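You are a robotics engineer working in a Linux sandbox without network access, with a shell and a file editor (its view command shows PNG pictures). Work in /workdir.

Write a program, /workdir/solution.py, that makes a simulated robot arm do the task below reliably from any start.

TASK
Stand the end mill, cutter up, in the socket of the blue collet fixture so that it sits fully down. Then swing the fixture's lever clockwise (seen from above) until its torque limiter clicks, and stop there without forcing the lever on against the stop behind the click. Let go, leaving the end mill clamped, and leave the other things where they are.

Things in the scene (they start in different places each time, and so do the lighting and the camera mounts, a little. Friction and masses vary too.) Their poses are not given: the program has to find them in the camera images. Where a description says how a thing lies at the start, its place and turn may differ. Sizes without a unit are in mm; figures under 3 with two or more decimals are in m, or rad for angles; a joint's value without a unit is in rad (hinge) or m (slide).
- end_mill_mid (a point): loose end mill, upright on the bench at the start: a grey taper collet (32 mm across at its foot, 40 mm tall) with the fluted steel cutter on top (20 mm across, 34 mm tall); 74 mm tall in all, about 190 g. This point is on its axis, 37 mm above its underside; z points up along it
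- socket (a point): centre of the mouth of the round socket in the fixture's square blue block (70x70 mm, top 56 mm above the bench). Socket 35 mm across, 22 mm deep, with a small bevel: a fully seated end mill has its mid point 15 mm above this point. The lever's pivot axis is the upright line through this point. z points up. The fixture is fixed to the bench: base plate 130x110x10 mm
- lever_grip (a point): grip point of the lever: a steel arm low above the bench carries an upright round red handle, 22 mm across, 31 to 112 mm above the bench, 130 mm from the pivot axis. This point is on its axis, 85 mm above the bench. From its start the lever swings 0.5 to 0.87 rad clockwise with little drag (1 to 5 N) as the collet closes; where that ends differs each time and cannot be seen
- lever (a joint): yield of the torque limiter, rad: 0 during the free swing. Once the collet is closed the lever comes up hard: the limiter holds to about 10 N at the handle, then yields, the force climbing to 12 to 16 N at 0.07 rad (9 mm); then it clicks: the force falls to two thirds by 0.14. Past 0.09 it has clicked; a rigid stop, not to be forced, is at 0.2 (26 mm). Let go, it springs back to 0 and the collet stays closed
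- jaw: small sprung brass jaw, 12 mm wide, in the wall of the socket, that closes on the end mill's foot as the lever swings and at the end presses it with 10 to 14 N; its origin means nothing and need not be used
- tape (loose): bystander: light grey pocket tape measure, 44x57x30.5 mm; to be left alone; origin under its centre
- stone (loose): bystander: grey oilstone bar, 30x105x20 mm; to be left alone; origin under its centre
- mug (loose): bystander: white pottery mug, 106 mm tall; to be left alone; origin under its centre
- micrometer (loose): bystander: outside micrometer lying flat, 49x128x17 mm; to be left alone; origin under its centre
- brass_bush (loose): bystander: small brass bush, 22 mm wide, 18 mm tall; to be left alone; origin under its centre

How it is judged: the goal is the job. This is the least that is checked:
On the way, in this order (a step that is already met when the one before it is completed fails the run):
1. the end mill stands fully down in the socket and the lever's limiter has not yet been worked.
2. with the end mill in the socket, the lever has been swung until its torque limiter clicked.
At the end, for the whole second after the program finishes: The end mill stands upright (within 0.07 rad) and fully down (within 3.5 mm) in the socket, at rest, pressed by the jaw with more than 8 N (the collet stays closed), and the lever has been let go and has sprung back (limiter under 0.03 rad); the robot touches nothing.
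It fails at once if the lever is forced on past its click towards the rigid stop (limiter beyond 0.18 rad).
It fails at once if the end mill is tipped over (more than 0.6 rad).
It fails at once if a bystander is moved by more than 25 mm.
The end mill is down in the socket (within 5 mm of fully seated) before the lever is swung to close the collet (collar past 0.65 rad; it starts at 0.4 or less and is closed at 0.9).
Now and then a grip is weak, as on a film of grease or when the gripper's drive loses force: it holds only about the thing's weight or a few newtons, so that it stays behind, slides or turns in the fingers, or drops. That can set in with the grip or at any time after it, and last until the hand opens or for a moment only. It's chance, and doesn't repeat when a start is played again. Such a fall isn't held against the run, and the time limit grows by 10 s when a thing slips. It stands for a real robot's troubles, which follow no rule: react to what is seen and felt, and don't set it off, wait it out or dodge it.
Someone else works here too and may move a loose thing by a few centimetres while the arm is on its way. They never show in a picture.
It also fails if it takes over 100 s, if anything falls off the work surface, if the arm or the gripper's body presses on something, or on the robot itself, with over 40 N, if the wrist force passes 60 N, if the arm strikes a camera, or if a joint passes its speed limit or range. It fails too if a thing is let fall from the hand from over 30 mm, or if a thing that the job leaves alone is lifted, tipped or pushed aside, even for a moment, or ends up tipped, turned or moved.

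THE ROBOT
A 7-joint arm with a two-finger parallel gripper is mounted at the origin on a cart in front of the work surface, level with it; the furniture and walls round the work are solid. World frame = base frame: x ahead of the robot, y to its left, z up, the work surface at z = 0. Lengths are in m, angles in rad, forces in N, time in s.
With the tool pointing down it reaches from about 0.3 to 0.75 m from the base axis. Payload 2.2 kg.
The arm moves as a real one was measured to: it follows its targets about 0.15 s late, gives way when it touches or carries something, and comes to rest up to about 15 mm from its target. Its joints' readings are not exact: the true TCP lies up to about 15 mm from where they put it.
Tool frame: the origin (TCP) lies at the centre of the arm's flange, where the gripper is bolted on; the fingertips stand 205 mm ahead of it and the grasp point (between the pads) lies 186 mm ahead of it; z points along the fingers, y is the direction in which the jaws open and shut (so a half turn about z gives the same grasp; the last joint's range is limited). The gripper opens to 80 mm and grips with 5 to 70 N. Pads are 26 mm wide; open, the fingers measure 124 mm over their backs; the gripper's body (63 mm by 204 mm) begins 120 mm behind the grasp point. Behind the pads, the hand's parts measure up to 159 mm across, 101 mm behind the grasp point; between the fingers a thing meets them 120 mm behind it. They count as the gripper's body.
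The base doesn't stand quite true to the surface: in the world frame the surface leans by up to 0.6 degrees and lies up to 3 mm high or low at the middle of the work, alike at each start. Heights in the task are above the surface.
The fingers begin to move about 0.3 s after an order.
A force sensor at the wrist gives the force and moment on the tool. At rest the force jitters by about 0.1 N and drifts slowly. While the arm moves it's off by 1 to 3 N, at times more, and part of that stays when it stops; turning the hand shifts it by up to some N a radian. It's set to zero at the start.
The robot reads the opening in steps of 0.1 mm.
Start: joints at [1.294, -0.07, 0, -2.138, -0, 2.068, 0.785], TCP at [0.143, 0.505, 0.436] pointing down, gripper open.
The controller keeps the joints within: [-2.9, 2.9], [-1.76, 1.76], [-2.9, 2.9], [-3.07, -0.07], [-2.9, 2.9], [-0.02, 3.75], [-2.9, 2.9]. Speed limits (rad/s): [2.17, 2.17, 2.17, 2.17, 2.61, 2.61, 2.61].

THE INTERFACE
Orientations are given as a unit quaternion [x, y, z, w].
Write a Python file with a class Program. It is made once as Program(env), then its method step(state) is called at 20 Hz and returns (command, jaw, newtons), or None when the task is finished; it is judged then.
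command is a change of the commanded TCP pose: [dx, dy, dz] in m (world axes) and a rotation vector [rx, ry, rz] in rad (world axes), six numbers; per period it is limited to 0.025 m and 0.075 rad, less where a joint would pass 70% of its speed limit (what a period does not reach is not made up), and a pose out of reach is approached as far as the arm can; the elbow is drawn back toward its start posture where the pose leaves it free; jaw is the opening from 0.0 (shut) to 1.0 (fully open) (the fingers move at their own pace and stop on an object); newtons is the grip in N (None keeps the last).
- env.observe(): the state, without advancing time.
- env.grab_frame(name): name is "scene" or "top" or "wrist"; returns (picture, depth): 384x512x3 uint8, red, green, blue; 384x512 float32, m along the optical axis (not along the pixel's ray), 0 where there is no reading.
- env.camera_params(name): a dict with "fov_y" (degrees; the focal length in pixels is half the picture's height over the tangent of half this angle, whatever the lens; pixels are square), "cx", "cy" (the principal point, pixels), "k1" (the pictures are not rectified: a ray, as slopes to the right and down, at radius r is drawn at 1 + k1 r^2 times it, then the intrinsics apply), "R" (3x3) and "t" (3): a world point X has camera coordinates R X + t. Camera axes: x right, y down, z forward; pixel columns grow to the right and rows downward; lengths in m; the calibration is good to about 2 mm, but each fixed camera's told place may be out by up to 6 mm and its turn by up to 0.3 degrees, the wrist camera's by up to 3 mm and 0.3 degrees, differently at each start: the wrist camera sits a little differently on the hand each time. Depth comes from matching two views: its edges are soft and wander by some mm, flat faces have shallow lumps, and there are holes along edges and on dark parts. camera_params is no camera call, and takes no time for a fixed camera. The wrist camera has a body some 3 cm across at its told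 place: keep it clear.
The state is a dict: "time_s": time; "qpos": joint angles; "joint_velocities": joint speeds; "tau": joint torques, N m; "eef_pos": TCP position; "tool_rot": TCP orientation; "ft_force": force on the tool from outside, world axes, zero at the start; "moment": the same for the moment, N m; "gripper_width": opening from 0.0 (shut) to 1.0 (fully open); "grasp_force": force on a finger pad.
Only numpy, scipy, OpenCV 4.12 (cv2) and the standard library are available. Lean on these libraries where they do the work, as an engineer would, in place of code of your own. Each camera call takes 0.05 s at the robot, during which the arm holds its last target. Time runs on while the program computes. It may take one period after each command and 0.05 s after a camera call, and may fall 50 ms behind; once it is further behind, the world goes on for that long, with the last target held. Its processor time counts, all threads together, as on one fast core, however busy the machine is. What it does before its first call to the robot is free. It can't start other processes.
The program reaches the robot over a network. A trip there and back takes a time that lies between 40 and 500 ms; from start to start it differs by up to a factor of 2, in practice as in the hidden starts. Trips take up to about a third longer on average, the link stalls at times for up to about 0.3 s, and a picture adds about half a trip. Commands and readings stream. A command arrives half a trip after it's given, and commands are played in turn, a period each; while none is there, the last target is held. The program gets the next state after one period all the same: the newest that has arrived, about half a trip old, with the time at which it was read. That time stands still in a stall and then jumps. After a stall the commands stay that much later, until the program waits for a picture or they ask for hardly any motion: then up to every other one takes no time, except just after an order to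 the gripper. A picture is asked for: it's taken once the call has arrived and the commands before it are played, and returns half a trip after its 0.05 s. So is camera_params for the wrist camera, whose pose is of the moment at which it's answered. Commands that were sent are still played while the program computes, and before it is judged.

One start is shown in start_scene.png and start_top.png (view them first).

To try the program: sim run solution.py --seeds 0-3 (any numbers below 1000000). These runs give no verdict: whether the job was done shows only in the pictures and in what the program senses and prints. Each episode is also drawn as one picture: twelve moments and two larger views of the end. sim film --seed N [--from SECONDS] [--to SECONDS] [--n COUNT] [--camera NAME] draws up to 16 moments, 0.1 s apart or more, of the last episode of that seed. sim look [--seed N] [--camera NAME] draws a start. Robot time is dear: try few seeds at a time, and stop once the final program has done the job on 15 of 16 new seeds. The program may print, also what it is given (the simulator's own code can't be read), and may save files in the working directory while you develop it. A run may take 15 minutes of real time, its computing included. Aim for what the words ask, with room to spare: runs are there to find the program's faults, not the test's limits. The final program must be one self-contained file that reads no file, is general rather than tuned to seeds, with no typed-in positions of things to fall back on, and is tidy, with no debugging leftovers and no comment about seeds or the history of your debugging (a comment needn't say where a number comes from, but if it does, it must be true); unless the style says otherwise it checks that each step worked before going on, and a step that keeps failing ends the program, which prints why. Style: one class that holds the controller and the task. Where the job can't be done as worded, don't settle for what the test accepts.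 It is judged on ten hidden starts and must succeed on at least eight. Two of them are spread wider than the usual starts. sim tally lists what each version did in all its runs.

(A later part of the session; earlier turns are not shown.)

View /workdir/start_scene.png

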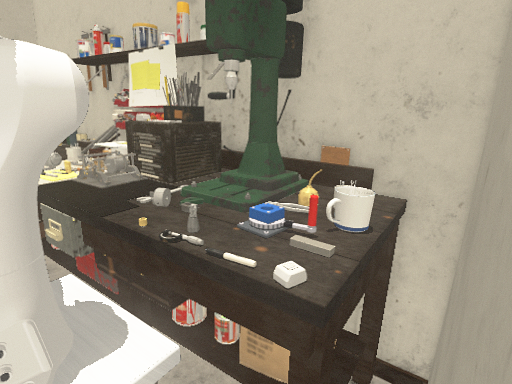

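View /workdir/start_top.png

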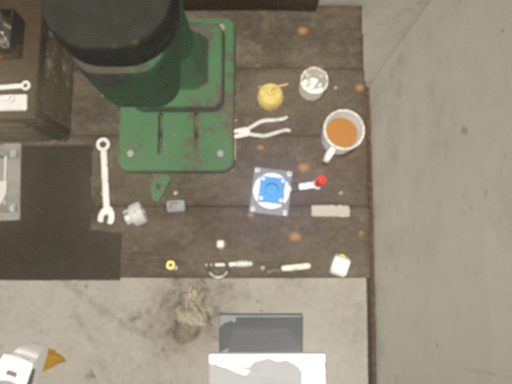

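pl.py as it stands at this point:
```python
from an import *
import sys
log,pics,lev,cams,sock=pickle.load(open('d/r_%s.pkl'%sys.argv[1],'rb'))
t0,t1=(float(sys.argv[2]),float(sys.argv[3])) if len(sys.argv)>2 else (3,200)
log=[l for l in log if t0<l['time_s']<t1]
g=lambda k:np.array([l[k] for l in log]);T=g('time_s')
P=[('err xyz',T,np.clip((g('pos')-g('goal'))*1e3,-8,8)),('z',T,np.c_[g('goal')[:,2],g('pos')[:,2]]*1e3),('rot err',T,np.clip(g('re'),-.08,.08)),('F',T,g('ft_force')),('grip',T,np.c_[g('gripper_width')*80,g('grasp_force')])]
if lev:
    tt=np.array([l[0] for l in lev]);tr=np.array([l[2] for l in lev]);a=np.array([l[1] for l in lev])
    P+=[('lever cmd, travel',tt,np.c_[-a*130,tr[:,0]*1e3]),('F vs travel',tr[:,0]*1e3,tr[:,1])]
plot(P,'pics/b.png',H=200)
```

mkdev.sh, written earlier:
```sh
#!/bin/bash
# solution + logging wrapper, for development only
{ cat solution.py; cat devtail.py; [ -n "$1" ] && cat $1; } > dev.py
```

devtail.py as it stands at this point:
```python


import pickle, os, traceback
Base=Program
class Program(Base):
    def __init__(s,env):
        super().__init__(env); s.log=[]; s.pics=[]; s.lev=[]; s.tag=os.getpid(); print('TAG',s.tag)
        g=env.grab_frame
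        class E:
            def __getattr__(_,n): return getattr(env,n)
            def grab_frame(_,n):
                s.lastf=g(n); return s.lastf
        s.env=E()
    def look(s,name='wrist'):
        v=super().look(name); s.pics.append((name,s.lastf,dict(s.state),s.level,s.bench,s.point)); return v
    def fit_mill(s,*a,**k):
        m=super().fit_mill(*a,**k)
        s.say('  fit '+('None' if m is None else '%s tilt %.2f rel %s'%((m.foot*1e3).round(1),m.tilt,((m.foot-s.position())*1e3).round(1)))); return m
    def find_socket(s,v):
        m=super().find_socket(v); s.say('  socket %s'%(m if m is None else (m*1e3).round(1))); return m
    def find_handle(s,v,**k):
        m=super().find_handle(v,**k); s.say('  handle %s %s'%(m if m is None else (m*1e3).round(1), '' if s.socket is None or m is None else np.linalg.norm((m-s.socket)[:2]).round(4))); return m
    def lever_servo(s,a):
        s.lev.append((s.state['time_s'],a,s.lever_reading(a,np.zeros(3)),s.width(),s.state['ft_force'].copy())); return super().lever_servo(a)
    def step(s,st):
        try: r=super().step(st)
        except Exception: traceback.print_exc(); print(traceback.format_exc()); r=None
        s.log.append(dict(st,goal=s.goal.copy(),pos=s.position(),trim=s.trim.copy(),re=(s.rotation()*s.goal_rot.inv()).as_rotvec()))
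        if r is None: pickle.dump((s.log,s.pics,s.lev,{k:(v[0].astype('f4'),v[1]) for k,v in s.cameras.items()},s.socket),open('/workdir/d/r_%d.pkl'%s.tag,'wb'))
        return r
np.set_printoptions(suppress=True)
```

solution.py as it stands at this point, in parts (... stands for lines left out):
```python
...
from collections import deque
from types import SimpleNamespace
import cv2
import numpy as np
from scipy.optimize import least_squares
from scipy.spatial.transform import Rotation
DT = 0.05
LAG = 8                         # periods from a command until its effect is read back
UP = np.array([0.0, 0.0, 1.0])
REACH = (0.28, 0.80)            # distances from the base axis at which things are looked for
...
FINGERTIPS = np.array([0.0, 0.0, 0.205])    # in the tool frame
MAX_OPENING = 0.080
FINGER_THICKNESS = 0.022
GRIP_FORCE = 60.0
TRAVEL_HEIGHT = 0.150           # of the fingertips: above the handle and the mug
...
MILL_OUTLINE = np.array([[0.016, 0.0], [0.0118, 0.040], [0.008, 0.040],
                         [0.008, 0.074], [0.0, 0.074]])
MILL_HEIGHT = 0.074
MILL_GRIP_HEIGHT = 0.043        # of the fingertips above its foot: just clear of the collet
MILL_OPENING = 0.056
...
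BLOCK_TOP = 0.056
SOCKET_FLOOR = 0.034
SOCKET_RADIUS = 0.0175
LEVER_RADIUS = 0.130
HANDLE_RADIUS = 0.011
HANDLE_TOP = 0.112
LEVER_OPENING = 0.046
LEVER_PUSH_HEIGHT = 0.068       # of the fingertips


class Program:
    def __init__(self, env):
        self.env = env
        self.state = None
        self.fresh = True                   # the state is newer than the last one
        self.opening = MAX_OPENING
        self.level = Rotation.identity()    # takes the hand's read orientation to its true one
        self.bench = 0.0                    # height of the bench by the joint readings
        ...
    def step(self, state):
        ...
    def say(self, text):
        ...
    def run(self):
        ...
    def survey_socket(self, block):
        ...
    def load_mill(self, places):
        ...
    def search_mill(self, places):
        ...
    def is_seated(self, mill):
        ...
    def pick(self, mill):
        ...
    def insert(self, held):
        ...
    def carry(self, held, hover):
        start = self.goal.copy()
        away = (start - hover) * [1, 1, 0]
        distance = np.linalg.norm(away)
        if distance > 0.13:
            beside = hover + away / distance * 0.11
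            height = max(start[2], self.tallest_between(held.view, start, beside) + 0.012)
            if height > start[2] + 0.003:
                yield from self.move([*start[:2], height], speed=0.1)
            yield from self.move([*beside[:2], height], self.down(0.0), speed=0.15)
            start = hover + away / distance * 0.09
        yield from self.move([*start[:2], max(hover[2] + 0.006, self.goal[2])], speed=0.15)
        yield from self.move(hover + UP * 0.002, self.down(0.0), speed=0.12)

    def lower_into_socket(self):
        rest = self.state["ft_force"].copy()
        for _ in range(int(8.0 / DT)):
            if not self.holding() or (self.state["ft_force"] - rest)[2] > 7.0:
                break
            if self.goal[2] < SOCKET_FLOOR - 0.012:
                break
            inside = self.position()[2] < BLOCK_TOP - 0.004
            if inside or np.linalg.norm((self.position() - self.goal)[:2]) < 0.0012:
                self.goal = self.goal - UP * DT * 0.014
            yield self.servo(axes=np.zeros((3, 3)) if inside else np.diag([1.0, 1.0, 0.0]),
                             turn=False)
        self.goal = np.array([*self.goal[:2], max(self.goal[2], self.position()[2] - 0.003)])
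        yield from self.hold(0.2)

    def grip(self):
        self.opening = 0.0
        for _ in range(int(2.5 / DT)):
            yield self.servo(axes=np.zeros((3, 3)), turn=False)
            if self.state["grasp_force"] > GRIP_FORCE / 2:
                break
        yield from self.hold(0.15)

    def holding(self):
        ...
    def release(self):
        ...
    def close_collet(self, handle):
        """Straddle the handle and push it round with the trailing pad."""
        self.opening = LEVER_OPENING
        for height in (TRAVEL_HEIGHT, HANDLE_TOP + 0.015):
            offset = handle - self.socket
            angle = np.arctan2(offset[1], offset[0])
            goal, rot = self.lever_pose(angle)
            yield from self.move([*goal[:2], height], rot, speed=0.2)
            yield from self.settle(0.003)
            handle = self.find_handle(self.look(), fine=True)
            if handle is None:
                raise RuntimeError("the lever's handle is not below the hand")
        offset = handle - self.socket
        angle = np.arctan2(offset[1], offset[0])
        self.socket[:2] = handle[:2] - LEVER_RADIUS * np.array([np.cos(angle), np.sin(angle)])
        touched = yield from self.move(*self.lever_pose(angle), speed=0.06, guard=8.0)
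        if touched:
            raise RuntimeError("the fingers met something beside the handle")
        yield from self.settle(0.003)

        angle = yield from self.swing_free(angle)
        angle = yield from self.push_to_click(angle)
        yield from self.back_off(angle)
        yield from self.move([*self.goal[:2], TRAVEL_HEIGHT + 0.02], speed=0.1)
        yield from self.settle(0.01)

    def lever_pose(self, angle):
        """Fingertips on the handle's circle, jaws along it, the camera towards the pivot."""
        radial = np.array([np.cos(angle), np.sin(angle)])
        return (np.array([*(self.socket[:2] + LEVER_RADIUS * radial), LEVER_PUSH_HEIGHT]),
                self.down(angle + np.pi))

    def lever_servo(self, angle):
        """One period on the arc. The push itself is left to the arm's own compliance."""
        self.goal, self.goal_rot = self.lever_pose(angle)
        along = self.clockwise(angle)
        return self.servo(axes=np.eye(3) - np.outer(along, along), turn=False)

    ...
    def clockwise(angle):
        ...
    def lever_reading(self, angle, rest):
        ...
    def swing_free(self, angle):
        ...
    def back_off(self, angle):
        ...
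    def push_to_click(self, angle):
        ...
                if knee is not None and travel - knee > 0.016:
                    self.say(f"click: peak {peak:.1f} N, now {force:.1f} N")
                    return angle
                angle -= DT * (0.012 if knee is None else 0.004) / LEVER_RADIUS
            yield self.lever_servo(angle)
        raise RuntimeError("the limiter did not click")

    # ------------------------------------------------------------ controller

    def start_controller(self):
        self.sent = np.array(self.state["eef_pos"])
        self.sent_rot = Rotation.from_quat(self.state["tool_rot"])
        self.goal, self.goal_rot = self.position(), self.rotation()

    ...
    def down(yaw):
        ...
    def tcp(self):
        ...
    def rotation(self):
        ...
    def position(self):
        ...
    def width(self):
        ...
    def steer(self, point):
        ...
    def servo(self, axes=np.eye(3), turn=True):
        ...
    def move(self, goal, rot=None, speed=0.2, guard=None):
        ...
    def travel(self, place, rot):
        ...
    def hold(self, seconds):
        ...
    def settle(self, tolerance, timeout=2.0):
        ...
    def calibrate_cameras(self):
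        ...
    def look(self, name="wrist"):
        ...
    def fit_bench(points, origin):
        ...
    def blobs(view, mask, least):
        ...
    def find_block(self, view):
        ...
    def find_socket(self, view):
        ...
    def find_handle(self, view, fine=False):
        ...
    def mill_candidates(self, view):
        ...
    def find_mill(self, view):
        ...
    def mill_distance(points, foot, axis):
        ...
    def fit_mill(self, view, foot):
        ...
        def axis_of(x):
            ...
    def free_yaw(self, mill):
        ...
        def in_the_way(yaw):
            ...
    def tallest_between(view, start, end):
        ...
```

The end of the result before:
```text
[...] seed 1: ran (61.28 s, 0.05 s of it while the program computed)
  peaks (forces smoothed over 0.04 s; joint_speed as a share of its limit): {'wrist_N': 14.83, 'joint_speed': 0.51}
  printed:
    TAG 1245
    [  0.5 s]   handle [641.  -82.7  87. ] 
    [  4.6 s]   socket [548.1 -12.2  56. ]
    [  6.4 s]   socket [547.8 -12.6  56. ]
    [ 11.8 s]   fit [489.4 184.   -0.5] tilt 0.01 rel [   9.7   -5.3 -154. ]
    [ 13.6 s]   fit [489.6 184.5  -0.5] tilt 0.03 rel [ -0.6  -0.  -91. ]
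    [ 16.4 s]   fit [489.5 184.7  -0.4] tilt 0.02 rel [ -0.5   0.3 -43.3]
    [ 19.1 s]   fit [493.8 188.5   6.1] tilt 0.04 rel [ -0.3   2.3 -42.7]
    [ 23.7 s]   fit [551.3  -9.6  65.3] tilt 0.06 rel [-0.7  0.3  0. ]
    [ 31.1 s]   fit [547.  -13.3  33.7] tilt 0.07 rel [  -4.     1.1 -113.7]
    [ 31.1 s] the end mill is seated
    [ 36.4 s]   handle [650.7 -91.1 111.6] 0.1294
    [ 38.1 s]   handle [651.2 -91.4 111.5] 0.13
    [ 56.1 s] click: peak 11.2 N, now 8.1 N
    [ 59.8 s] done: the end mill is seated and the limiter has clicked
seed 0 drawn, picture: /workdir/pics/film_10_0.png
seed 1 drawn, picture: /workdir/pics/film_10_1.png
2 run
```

```bash
cd /workdir; python3 pl.py 1244; cp pics/b.png pics/c.png; python3 pl.py 1245 37 70
```

View /workdir/pics/c.png

View /workdir/pics/b.png

View /workdir/pics/film_10_0.png

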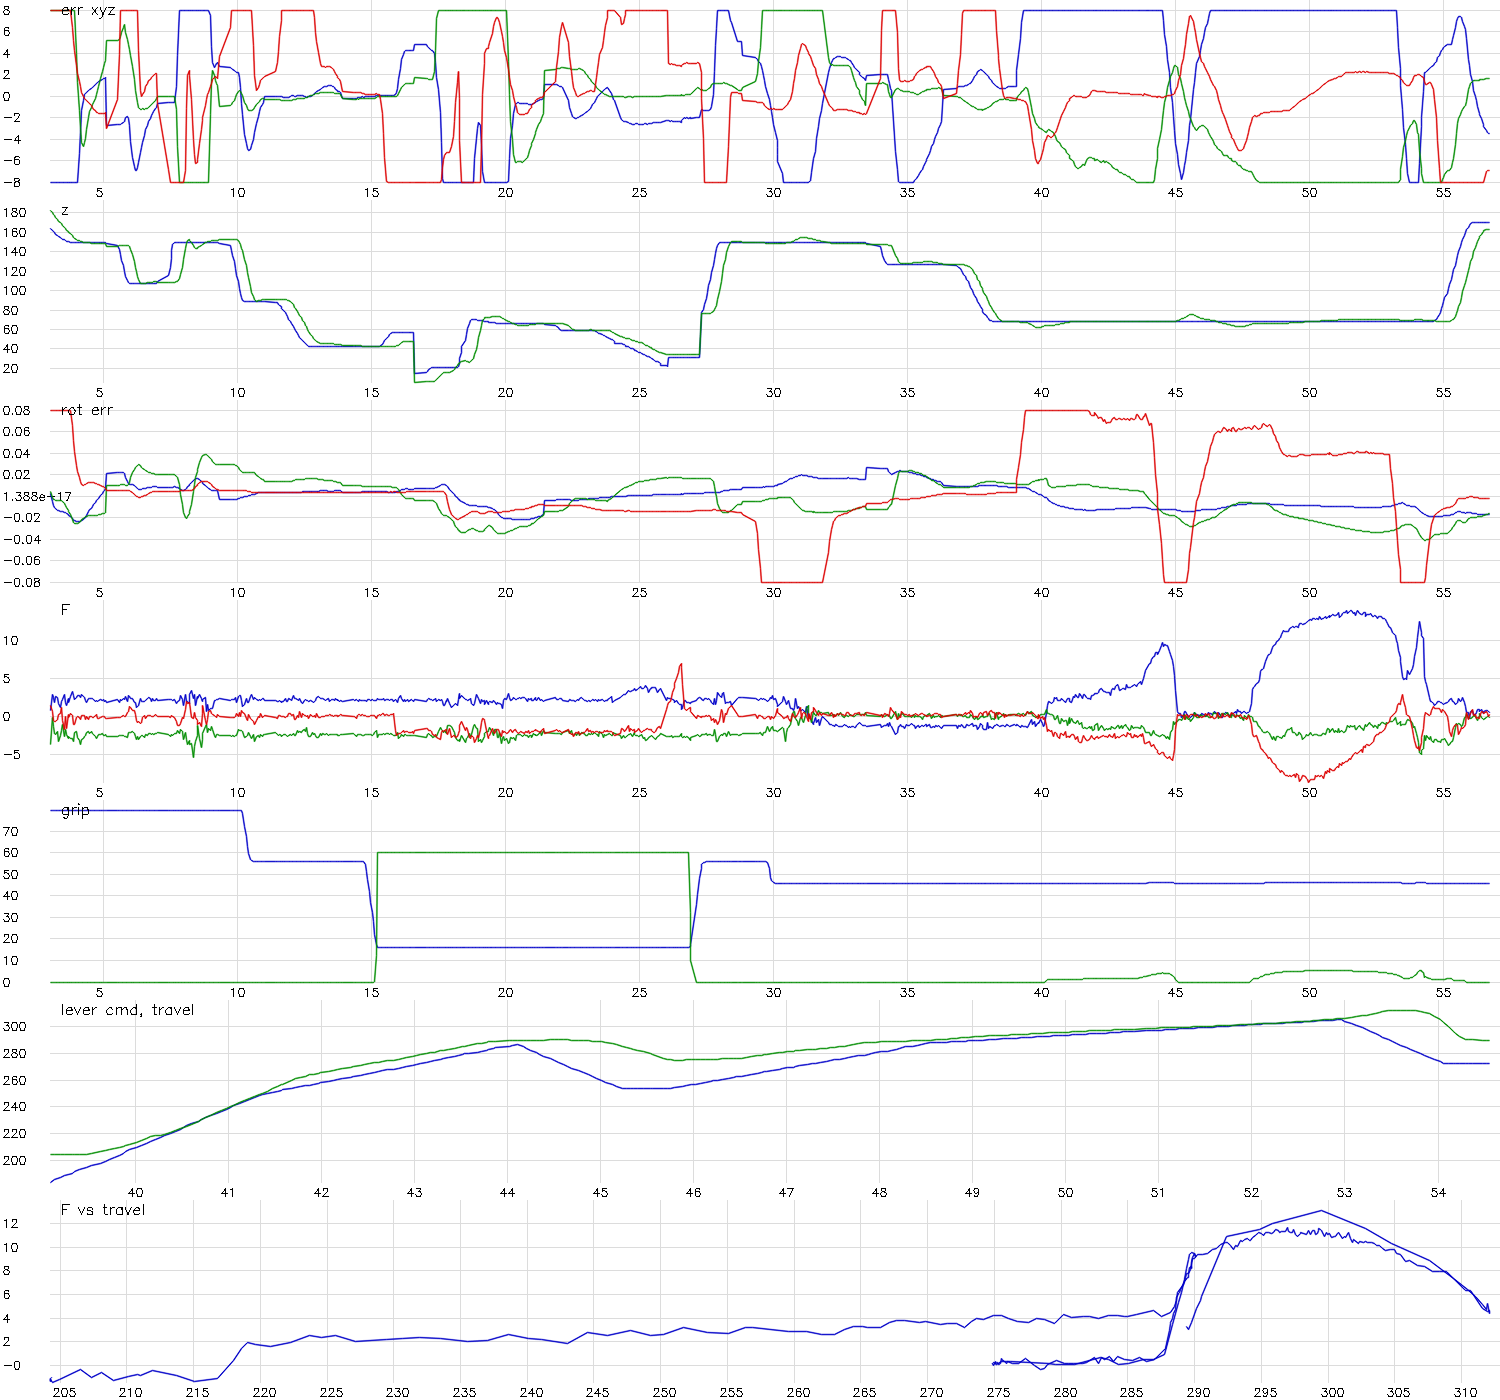

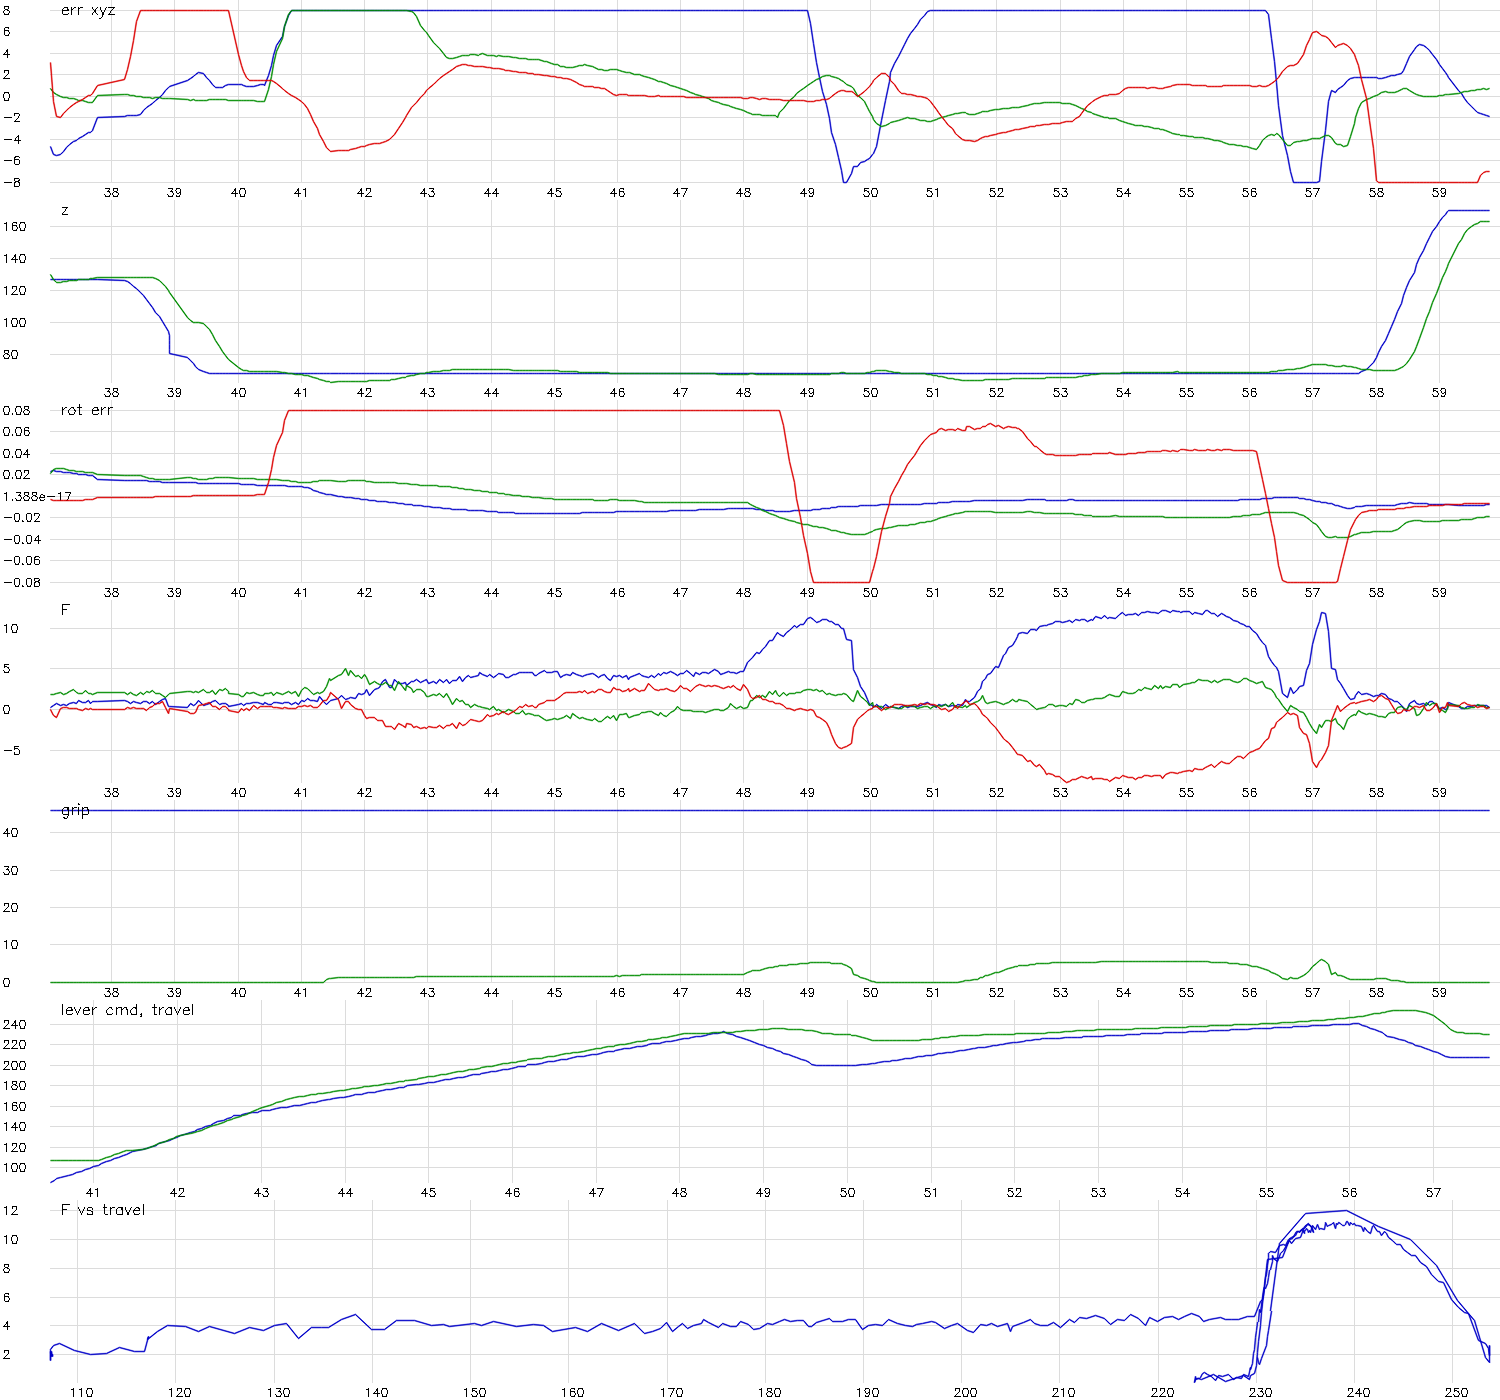

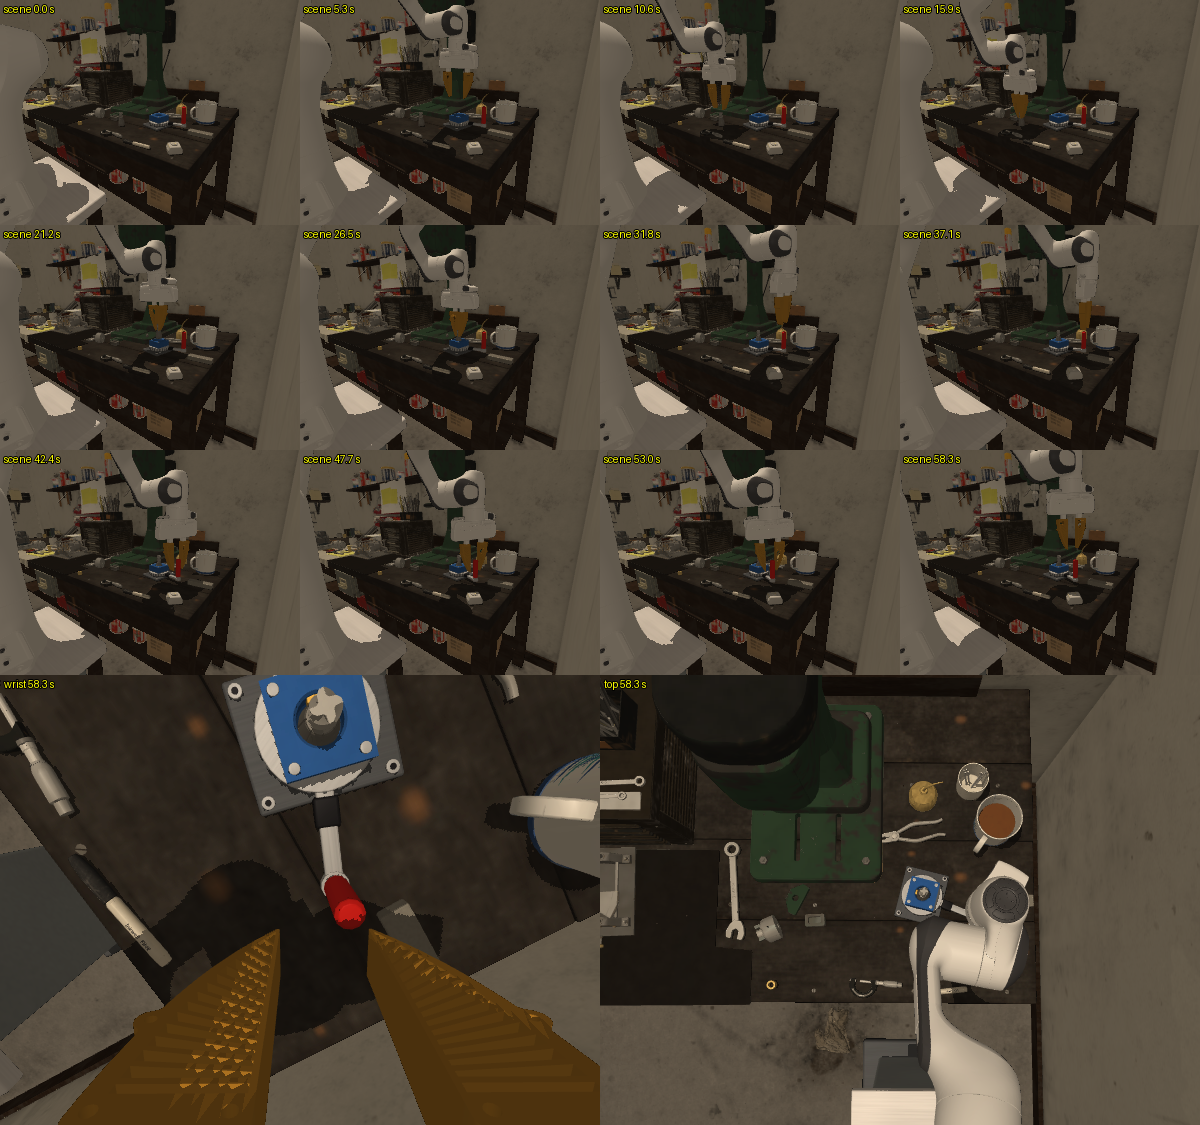

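```bash
cd /workdir; python3 - <<'E'
s=open('solution.py').read()
a=s.index("        angle = yield from self.swing_free(angle)"); b=s.index("        yield from self.move([*self.goal[:2], TRAVEL_HEIGHT + 0.02]")
s=s[:a]+"        yield from self.swing(angle)\n"+s[b:]
a=s.index("    def lever_servo("); b=s.index("    # ------------------------------------------------------------ controller")
s=s[:a]+'''    def lever_servo(self, angle, trim):
        """One period on the arc. Along the arc the arm's own compliance is left alone."""
        self.goal, self.goal_rot = self.lever_pose(angle)
        along = self.clockwise(angle)
        return self.servo(axes=np.eye(3) - np.outer(along, along) if trim else NO_AXES, turn=False)

    @staticmethod
    def clockwise(angle):
        return np.array([np.sin(angle), -np.cos(angle), 0.0])

    def lever_reading(self, angle, rest):
        """How far clockwise the trailing pad has come (m of arc), and the force on it."""
        depth = HANDLE_TOP - LEVER_PUSH_HEIGHT
        pad = self.tcp() + self.rotation().apply(FINGERTIPS - [0, self.width() / 2, depth])
        along = self.clockwise(angle)
        travel = (pad - self.socket) @ along - LEVER_RADIUS * angle
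        # The grasp force is the mean of both pads. The wrist sensor, which drifts as the
        # hand turns, only backs it up.
        at_wrist = (rest - self.state["ft_force"]) @ along
        return travel, max(2 * self.state["grasp_force"], at_wrist - 4.0)

    def swing(self, angle):
        """Swing until the lever comes up hard, creep over the click, and let go.

        Behind the click the force falls faster than the arm's own spring, so the hand runs
        ahead by itself. It is therefore called back early, by its speed and the link's lag.
        """
        start, rest = angle, self.state["ft_force"].copy()
        knee = None                 # travel at which the limiter begins to yield
        aim = CLICK_AIM
        for _ in range(3):
            trail = deque(maxlen=4)
            peak = 0.0
            while True:
                if self.fresh:
                    travel, force = self.lever_reading(angle, rest)
                    trail.append((self.state["time_s"], travel, force))
                    steady = min(entry[2] for entry in list(trail)[-2:])
                    peak = max(peak, steady)
                    if knee is None and steady > KNEE_FORCE:
                        knee = travel
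                    elif knee is not None and travel - knee < 0.008 and force < KNEE_FORCE - 2:
                        knee = None if aim == CLICK_AIM else knee
                    if steady > 22.0 or start - angle > 1.5:
                        yield from self.let_go(angle, rest)
                        raise RuntimeError("the lever is blocked, or never came up hard")
                    if knee is None:
                        speed = 0.007 if force > 6.5 else 0.03 if start - angle < 0.5 else 0.014
                    else:
                        pace = (travel - trail[0][1]) / max(trail[-1][0] - trail[0][0], DT)
                        if travel - knee > 0.008 and travel - knee + pace * LAG * DT > aim:
                            break
                        speed = 0.006 if travel - knee < 0.006 else 0.0025
                    angle -= DT * speed / LEVER_RADIUS
                yield self.lever_servo(angle, trim=knee is None)

            angle, farthest, force = yield from self.let_go(angle, rest)
            self.say(f"limiter yielded {(farthest - knee) / LEVER_RADIUS:.3f} rad, "
                     f"the force fell from {peak:.1f} to {force:.1f} N")
            if farthest - knee > CLICK_SURE:
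                return
            aim += 0.0015
        raise RuntimeError("the limiter did not click")

    def let_go(self, angle, rest):
        """Stop the push at once, then ease the pad off the handle.

        Returns the new angle, the farthest travel reached and the force there.
        """
        farthest = self.lever_reading(angle, rest)
        angle += 0.008 / LEVER_RADIUS
        for i in range(int(2.5 / DT)):
            reading = self.lever_reading(angle, rest)
            farthest = max(farthest, reading)
            if i > LAG and reading[1] < 0.5 and reading[0] < farthest[0] - 0.005:
                break
            angle += DT * 0.02 / LEVER_RADIUS
            yield self.lever_servo(angle, trim=False)
        return angle, *farthest

'''+s[b:]
s=s.replace('''LEVER_PUSH_HEIGHT = 0.068       # of the fingertips
''','''LEVER_PUSH_HEIGHT = 0.068       # of the fingertips
KNEE_FORCE = 8.0                # above the free swing's drag, below what the limiter holds
CLICK_AIM = 0.0155              # yield at the handle: clicked at 11.7 mm, forced at 23.4 mm
CLICK_SURE = 0.0132
''').replace("np.zeros((3, 3))","NO_AXES").replace("REACH = (","NO_AXES = np.zeros((3, 3))\nREACH = (")
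s=s.replace("start, beside) + 0.012)","start, beside) + 0.020)")
open('solution.py','w').write(s)
s=open('devtail.py').read()
s=s.replace("def lever_servo(s,a):","def lever_servo(s,a,trim):").replace("super().lever_servo(a)","super().lever_servo(a,trim)")
open('devtail.py','w').write(s)
E
./mkdev.sh; sim run dev.py --seeds 2-7
```

```text
seed 2: ran (55.65 s, 0.05 s of it while the program computed)
  peaks (forces smoothed over 0.04 s; joint_speed as a share of its limit): {'wrist_N': 13.94, 'joint_speed': 0.46}; upsets: ['end_mill was moved 19 mm at 8.2 s']
  printed:
    TAG 1337
    [  0.6 s]   handle [597.5 -76.5  87.3] 
    [  4.7 s]   socket [544.3  37.3  56. ]
    [  6.5 s]   socket [543.7  37.7  56. ]
    [  9.7 s]   fit [477.5 337.7  -1.6] tilt 0.02 rel [   9.3   -5.7 -151.2]
    [ 11.6 s]   fit [478.4 337.9  -1.8] tilt 0.04 rel [  0.    0.3 -89.4]
    [ 14.4 s]   fit [477.9 339.   -1.3] tilt 0.04 rel [ -1.9   1.6 -42.5]
    [ 17.3 s]   fit [481.5 339.6   6.2] tilt 0.06 rel [ -1.1  -0.5 -42. ]
    [ 23.4 s]   fit [544.2  43.9  66.6] tilt 0.05 rel [ 0.2 -0.9  0. ]
    [ 31.0 s]   fit [545.2  38.5  33.7] tilt 0.03 rel [  -7.9   -0.9 -113.7]
    [ 31.0 s] the end mill is seated
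    [ 35.0 s]   handle [602.6 -80.  111.6] 0.1316
    [ 37.2 s]   handle [601.9 -79.9 111.6] 0.1313
    [ 51.7 s] limiter yielded 0.123 rad, the force fell from 11.9 to 9.4 N
    [ 54.0 s] done: the end mill is seated and the limiter has clicked
seed 3: ran (56.84 s)
  peaks (forces smoothed over 0.04 s; joint_speed as a share of its limit): {'wrist_N': 14.21, 'joint_speed': 0.45}; upsets: ['end_mill was moved 25 mm at 2.0 s']
  printed:
    TAG 1340
    [  0.3 s]   handle [ 599.9 -135.7   82.1] 
    [  4.3 s]   socket [530.9 -21.6  56. ]
    [  6.1 s]   socket [530.7 -21.8  56. ]
    [  8.4 s]   fit [427.7 225.   -1.1] tilt 0.02 rel [ -16.1   25.  -152.6]
    [ 11.1 s]   fit [427.4 225.7  -0.7] tilt 0.02 rel [ -0.6   1.2 -89.1]
    [ 15.7 s]   fit [427.7 226.   -0.7] tilt 0.03 rel [ -0.4   0.2 -41.8]
    [ 18.3 s]   fit [428.4 226.3  10.7] tilt 0.04 rel [ -0.4   0.  -41.8]
    [ 23.8 s]   fit [532.1 -17.8  64.8] tilt 0.06 rel [-0.4  0.6 -0.2]
    [ 31.7 s]   fit [529.8 -21.8  33. ] tilt 0.01 rel [  -4.9   -0.6 -114.2]
    [ 31.7 s] the end mill is seated
    [ 36.0 s]   handle [ 603.6 -125.6  111.1] 0.1268
    [ 37.8 s]   handle [ 603.  -124.8  111.1] 0.1259
    [ 53.4 s] limiter yielded 0.113 rad, the force fell from 11.7 to 9.3 N
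    [ 55.4 s] done: the end mill is seated and the limiter has clicked
seed 4: ran (51.78 s, 0.06 s of it while the program computed)
  peaks (forces smoothed over 0.04 s; joint_speed as a share of its limit): {'wrist_N': 15.25, 'joint_speed': 0.45}
  printed:
    TAG 1341
    [  0.4 s]   handle [ 651.3 -172.1   75.2] 
    [  4.9 s]   socket [645.7 -43.9  56. ]
    [  6.5 s]   socket [645.2 -43.9  56. ]
    [  8.9 s]   fit [477.6 142.6  -0.8] tilt 0.01 rel [   9.4   -0.3 -153.7]
    [ 10.5 s]   fit [477.9 142.8  -0.8] tilt 0.02 rel [ -0.3  -0.1 -91.2]
    [ 13.3 s]   fit [477.8 143.4  -0.8] tilt 0.02 rel [ -0.2   0.8 -43.5]
    [ 15.9 s]   fit [482.6 144.5   5.5] tilt 0.04 rel [  0.1   0.5 -42.9]
    [ 21.1 s]   fit [645.2 -41.6  64.6] tilt 0.06 rel [-0.4  0.1 -0. ]
    [ 28.7 s]   fit [643.5 -43.5  33.1] tilt 0.00 rel [  -4.5    0.3 -114.4]
    [ 28.7 s] the end mill is seated
    [ 31.7 s]   handle [ 659.1 -169.4  111.1] 0.1263
    [ 33.6 s]   handle [ 659.9 -169.3  111.2] 0.1262
    [ 48.0 s] limiter yielded 0.120 rad, the force fell from 12.3 to 8.7 N
    [ 50.1 s] done: the end mill is seated and the limiter has clicked
seed 5: ran (56.18 s, 0.11 s of it while the program computed)
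  peaks (forces smoothed over 0.04 s; joint_speed as a share of its limit): {'wrist_N': 15.39, 'joint_speed': 0.44}
  printed:
    TAG 1348
    [  0.7 s]   handle [ 667.7 -143.4   85.3] 
    [  5.9 s]   socket [607.4 -35.   56. ]
    [  7.7 s]   socket [607.2 -33.9  56. ]
    [ 10.4 s]   fit [513.1 167.1  -0.6] tilt 0.01 rel [   3.5   10.9 -153. ]
    [ 12.9 s]   fit [514.4 167.6  -0.6] tilt 0.01 rel [  0.9   0.9 -89.1]
    [ 15.7 s]   fit [513.9 167.5  -0.4] tilt 0.04 rel [ -1.2  -0.1 -42.2]
    [ 18.6 s]   fit [517.  168.3   6.9] tilt 0.05 rel [ -1.2  -0.5 -42.1]
    [ 23.8 s]   fit [608.4 -30.8  65.5] tilt 0.06 rel [-0.3  0.4  0. ]
    [ 31.9 s]   fit [604.9 -33.2  33.4] tilt 0.03 rel [  -4.4   -0.3 -114.9]
    [ 31.9 s] the end mill is seated
    [ 36.7 s]   handle [ 671.1 -140.5  111.3] 0.1243
    [ 39.6 s]   handle [ 670.9 -140.7  111.4] 0.1243
    [ 52.5 s] limiter yielded 0.118 rad, the force fell from 12.4 to 8.9 N
    [ 54.5 s] done: the end mill is seated and the limiter has clicked
seed 6: ran (57.53 s, 0.11 s of it while the program computed)
  peaks (forces smoothed over 0.04 s; joint_speed as a share of its limit): {'wrist_N': 14.41, 'joint_speed': 0.45}
  printed:
    TAG 1372
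    [  0.5 s]   handle [ 607.4 -120.4   84.3] 
    [  5.1 s]   socket [545.6  -6.7  56. ]
    [  7.1 s]   socket [544.5  -6.6  56. ]
    [  9.5 s]   fit [608.1 196.6  -0.7] tilt 0.01 rel [   6.5    1.7 -148.4]
    [ 11.4 s]   fit [608.4 197.2  -0.5] tilt 0.02 rel [  1.1   0.8 -90.2]
    [ 14.1 s]   fit [608.3 197.7  -0.6] tilt 0.02 rel [ -1.6  -0.3 -44. ]
    [ 16.8 s]   fit [613.4 198.5   5.6] tilt 0.03 rel [ -1.4  -0.9 -43.2]
    [ 22.1 s]   fit [544.6  -3.   67.2] tilt 0.03 rel [0.1 0.7 0. ]
    [ 30.8 s]   fit [546.4  -7.   33. ] tilt 0.02 rel [   0.5   -1.5 -115.8]
    [ 30.8 s] the end mill is seated
    [ 35.4 s]   handle [ 610.1 -114.2  111. ] 0.126
    [ 37.6 s]   handle [ 610.6 -113.8  111. ] 0.1259
    [ 53.6 s] limiter yielded 0.121 rad, the force fell from 11.7 to 9.3 N
    [ 55.8 s] done: the end mill is seated and the limiter has clicked
seed 7: ran (54.08 s, 0.06 s of it while the program computed)
  peaks (forces smoothed over 0.04 s; joint_speed as a share of its limit): {'wrist_N': 14.29, 'joint_speed': 0.47}
  printed:
    TAG 1375
    [  0.5 s]   handle [ 567.4 -119.9   76.6] 
    [  4.6 s]   socket [532.4  11.9  56. ]
    [  6.5 s]   socket [532.6  11.3  56. ]
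    [  9.3 s]   fit [477.2 284.2  -1.6] tilt 0.03 rel [  -1.    -3.1 -152. ]
    [ 11.1 s]   fit [477.8 285.6  -1.3] tilt 0.04 rel [  0.3   1.2 -89. ]
    [ 14.2 s]   fit [476.9 285.9  -0.9] tilt 0.05 rel [ -0.8   0.3 -42.4]
    [ 16.9 s]   fit [482.6 288.    5.2] tilt 0.07 rel [ -0.5   0.4 -41.9]
    [ 22.6 s]   fit [532.   16.3  66.3] tilt 0.06 rel [-0.1  0.1  0.1]
    [ 29.8 s]   fit [533.8  11.4  33.2] tilt 0.02 rel [  -6.1   -0.2 -113.7]
    [ 29.8 s] the end mill is seated
    [ 33.7 s]   handle [ 564.4 -112.4  111.3] 0.1277
    [ 35.4 s]   handle [ 564.6 -112.5  111.3] 0.1279
    [ 50.1 s] limiter yielded 0.125 rad, the force fell from 11.2 to 7.0 N
    [ 52.4 s] done: the end mill is seated and the limiter has clicked
seed 2 drawn, picture: /workdir/pics/film_16_2.png
seed 3 drawn, picture: /workdir/pics/film_16_3.png
seed 4 drawn, picture: /workdir/pics/film_16_4.png
seed 5 drawn, picture: /workdir/pics/film_16_5.png
seed 6 drawn, picture: /workdir/pics/film_16_6.png
seed 7 drawn, picture: /workdir/pics/film_16_7.png
6 run
```

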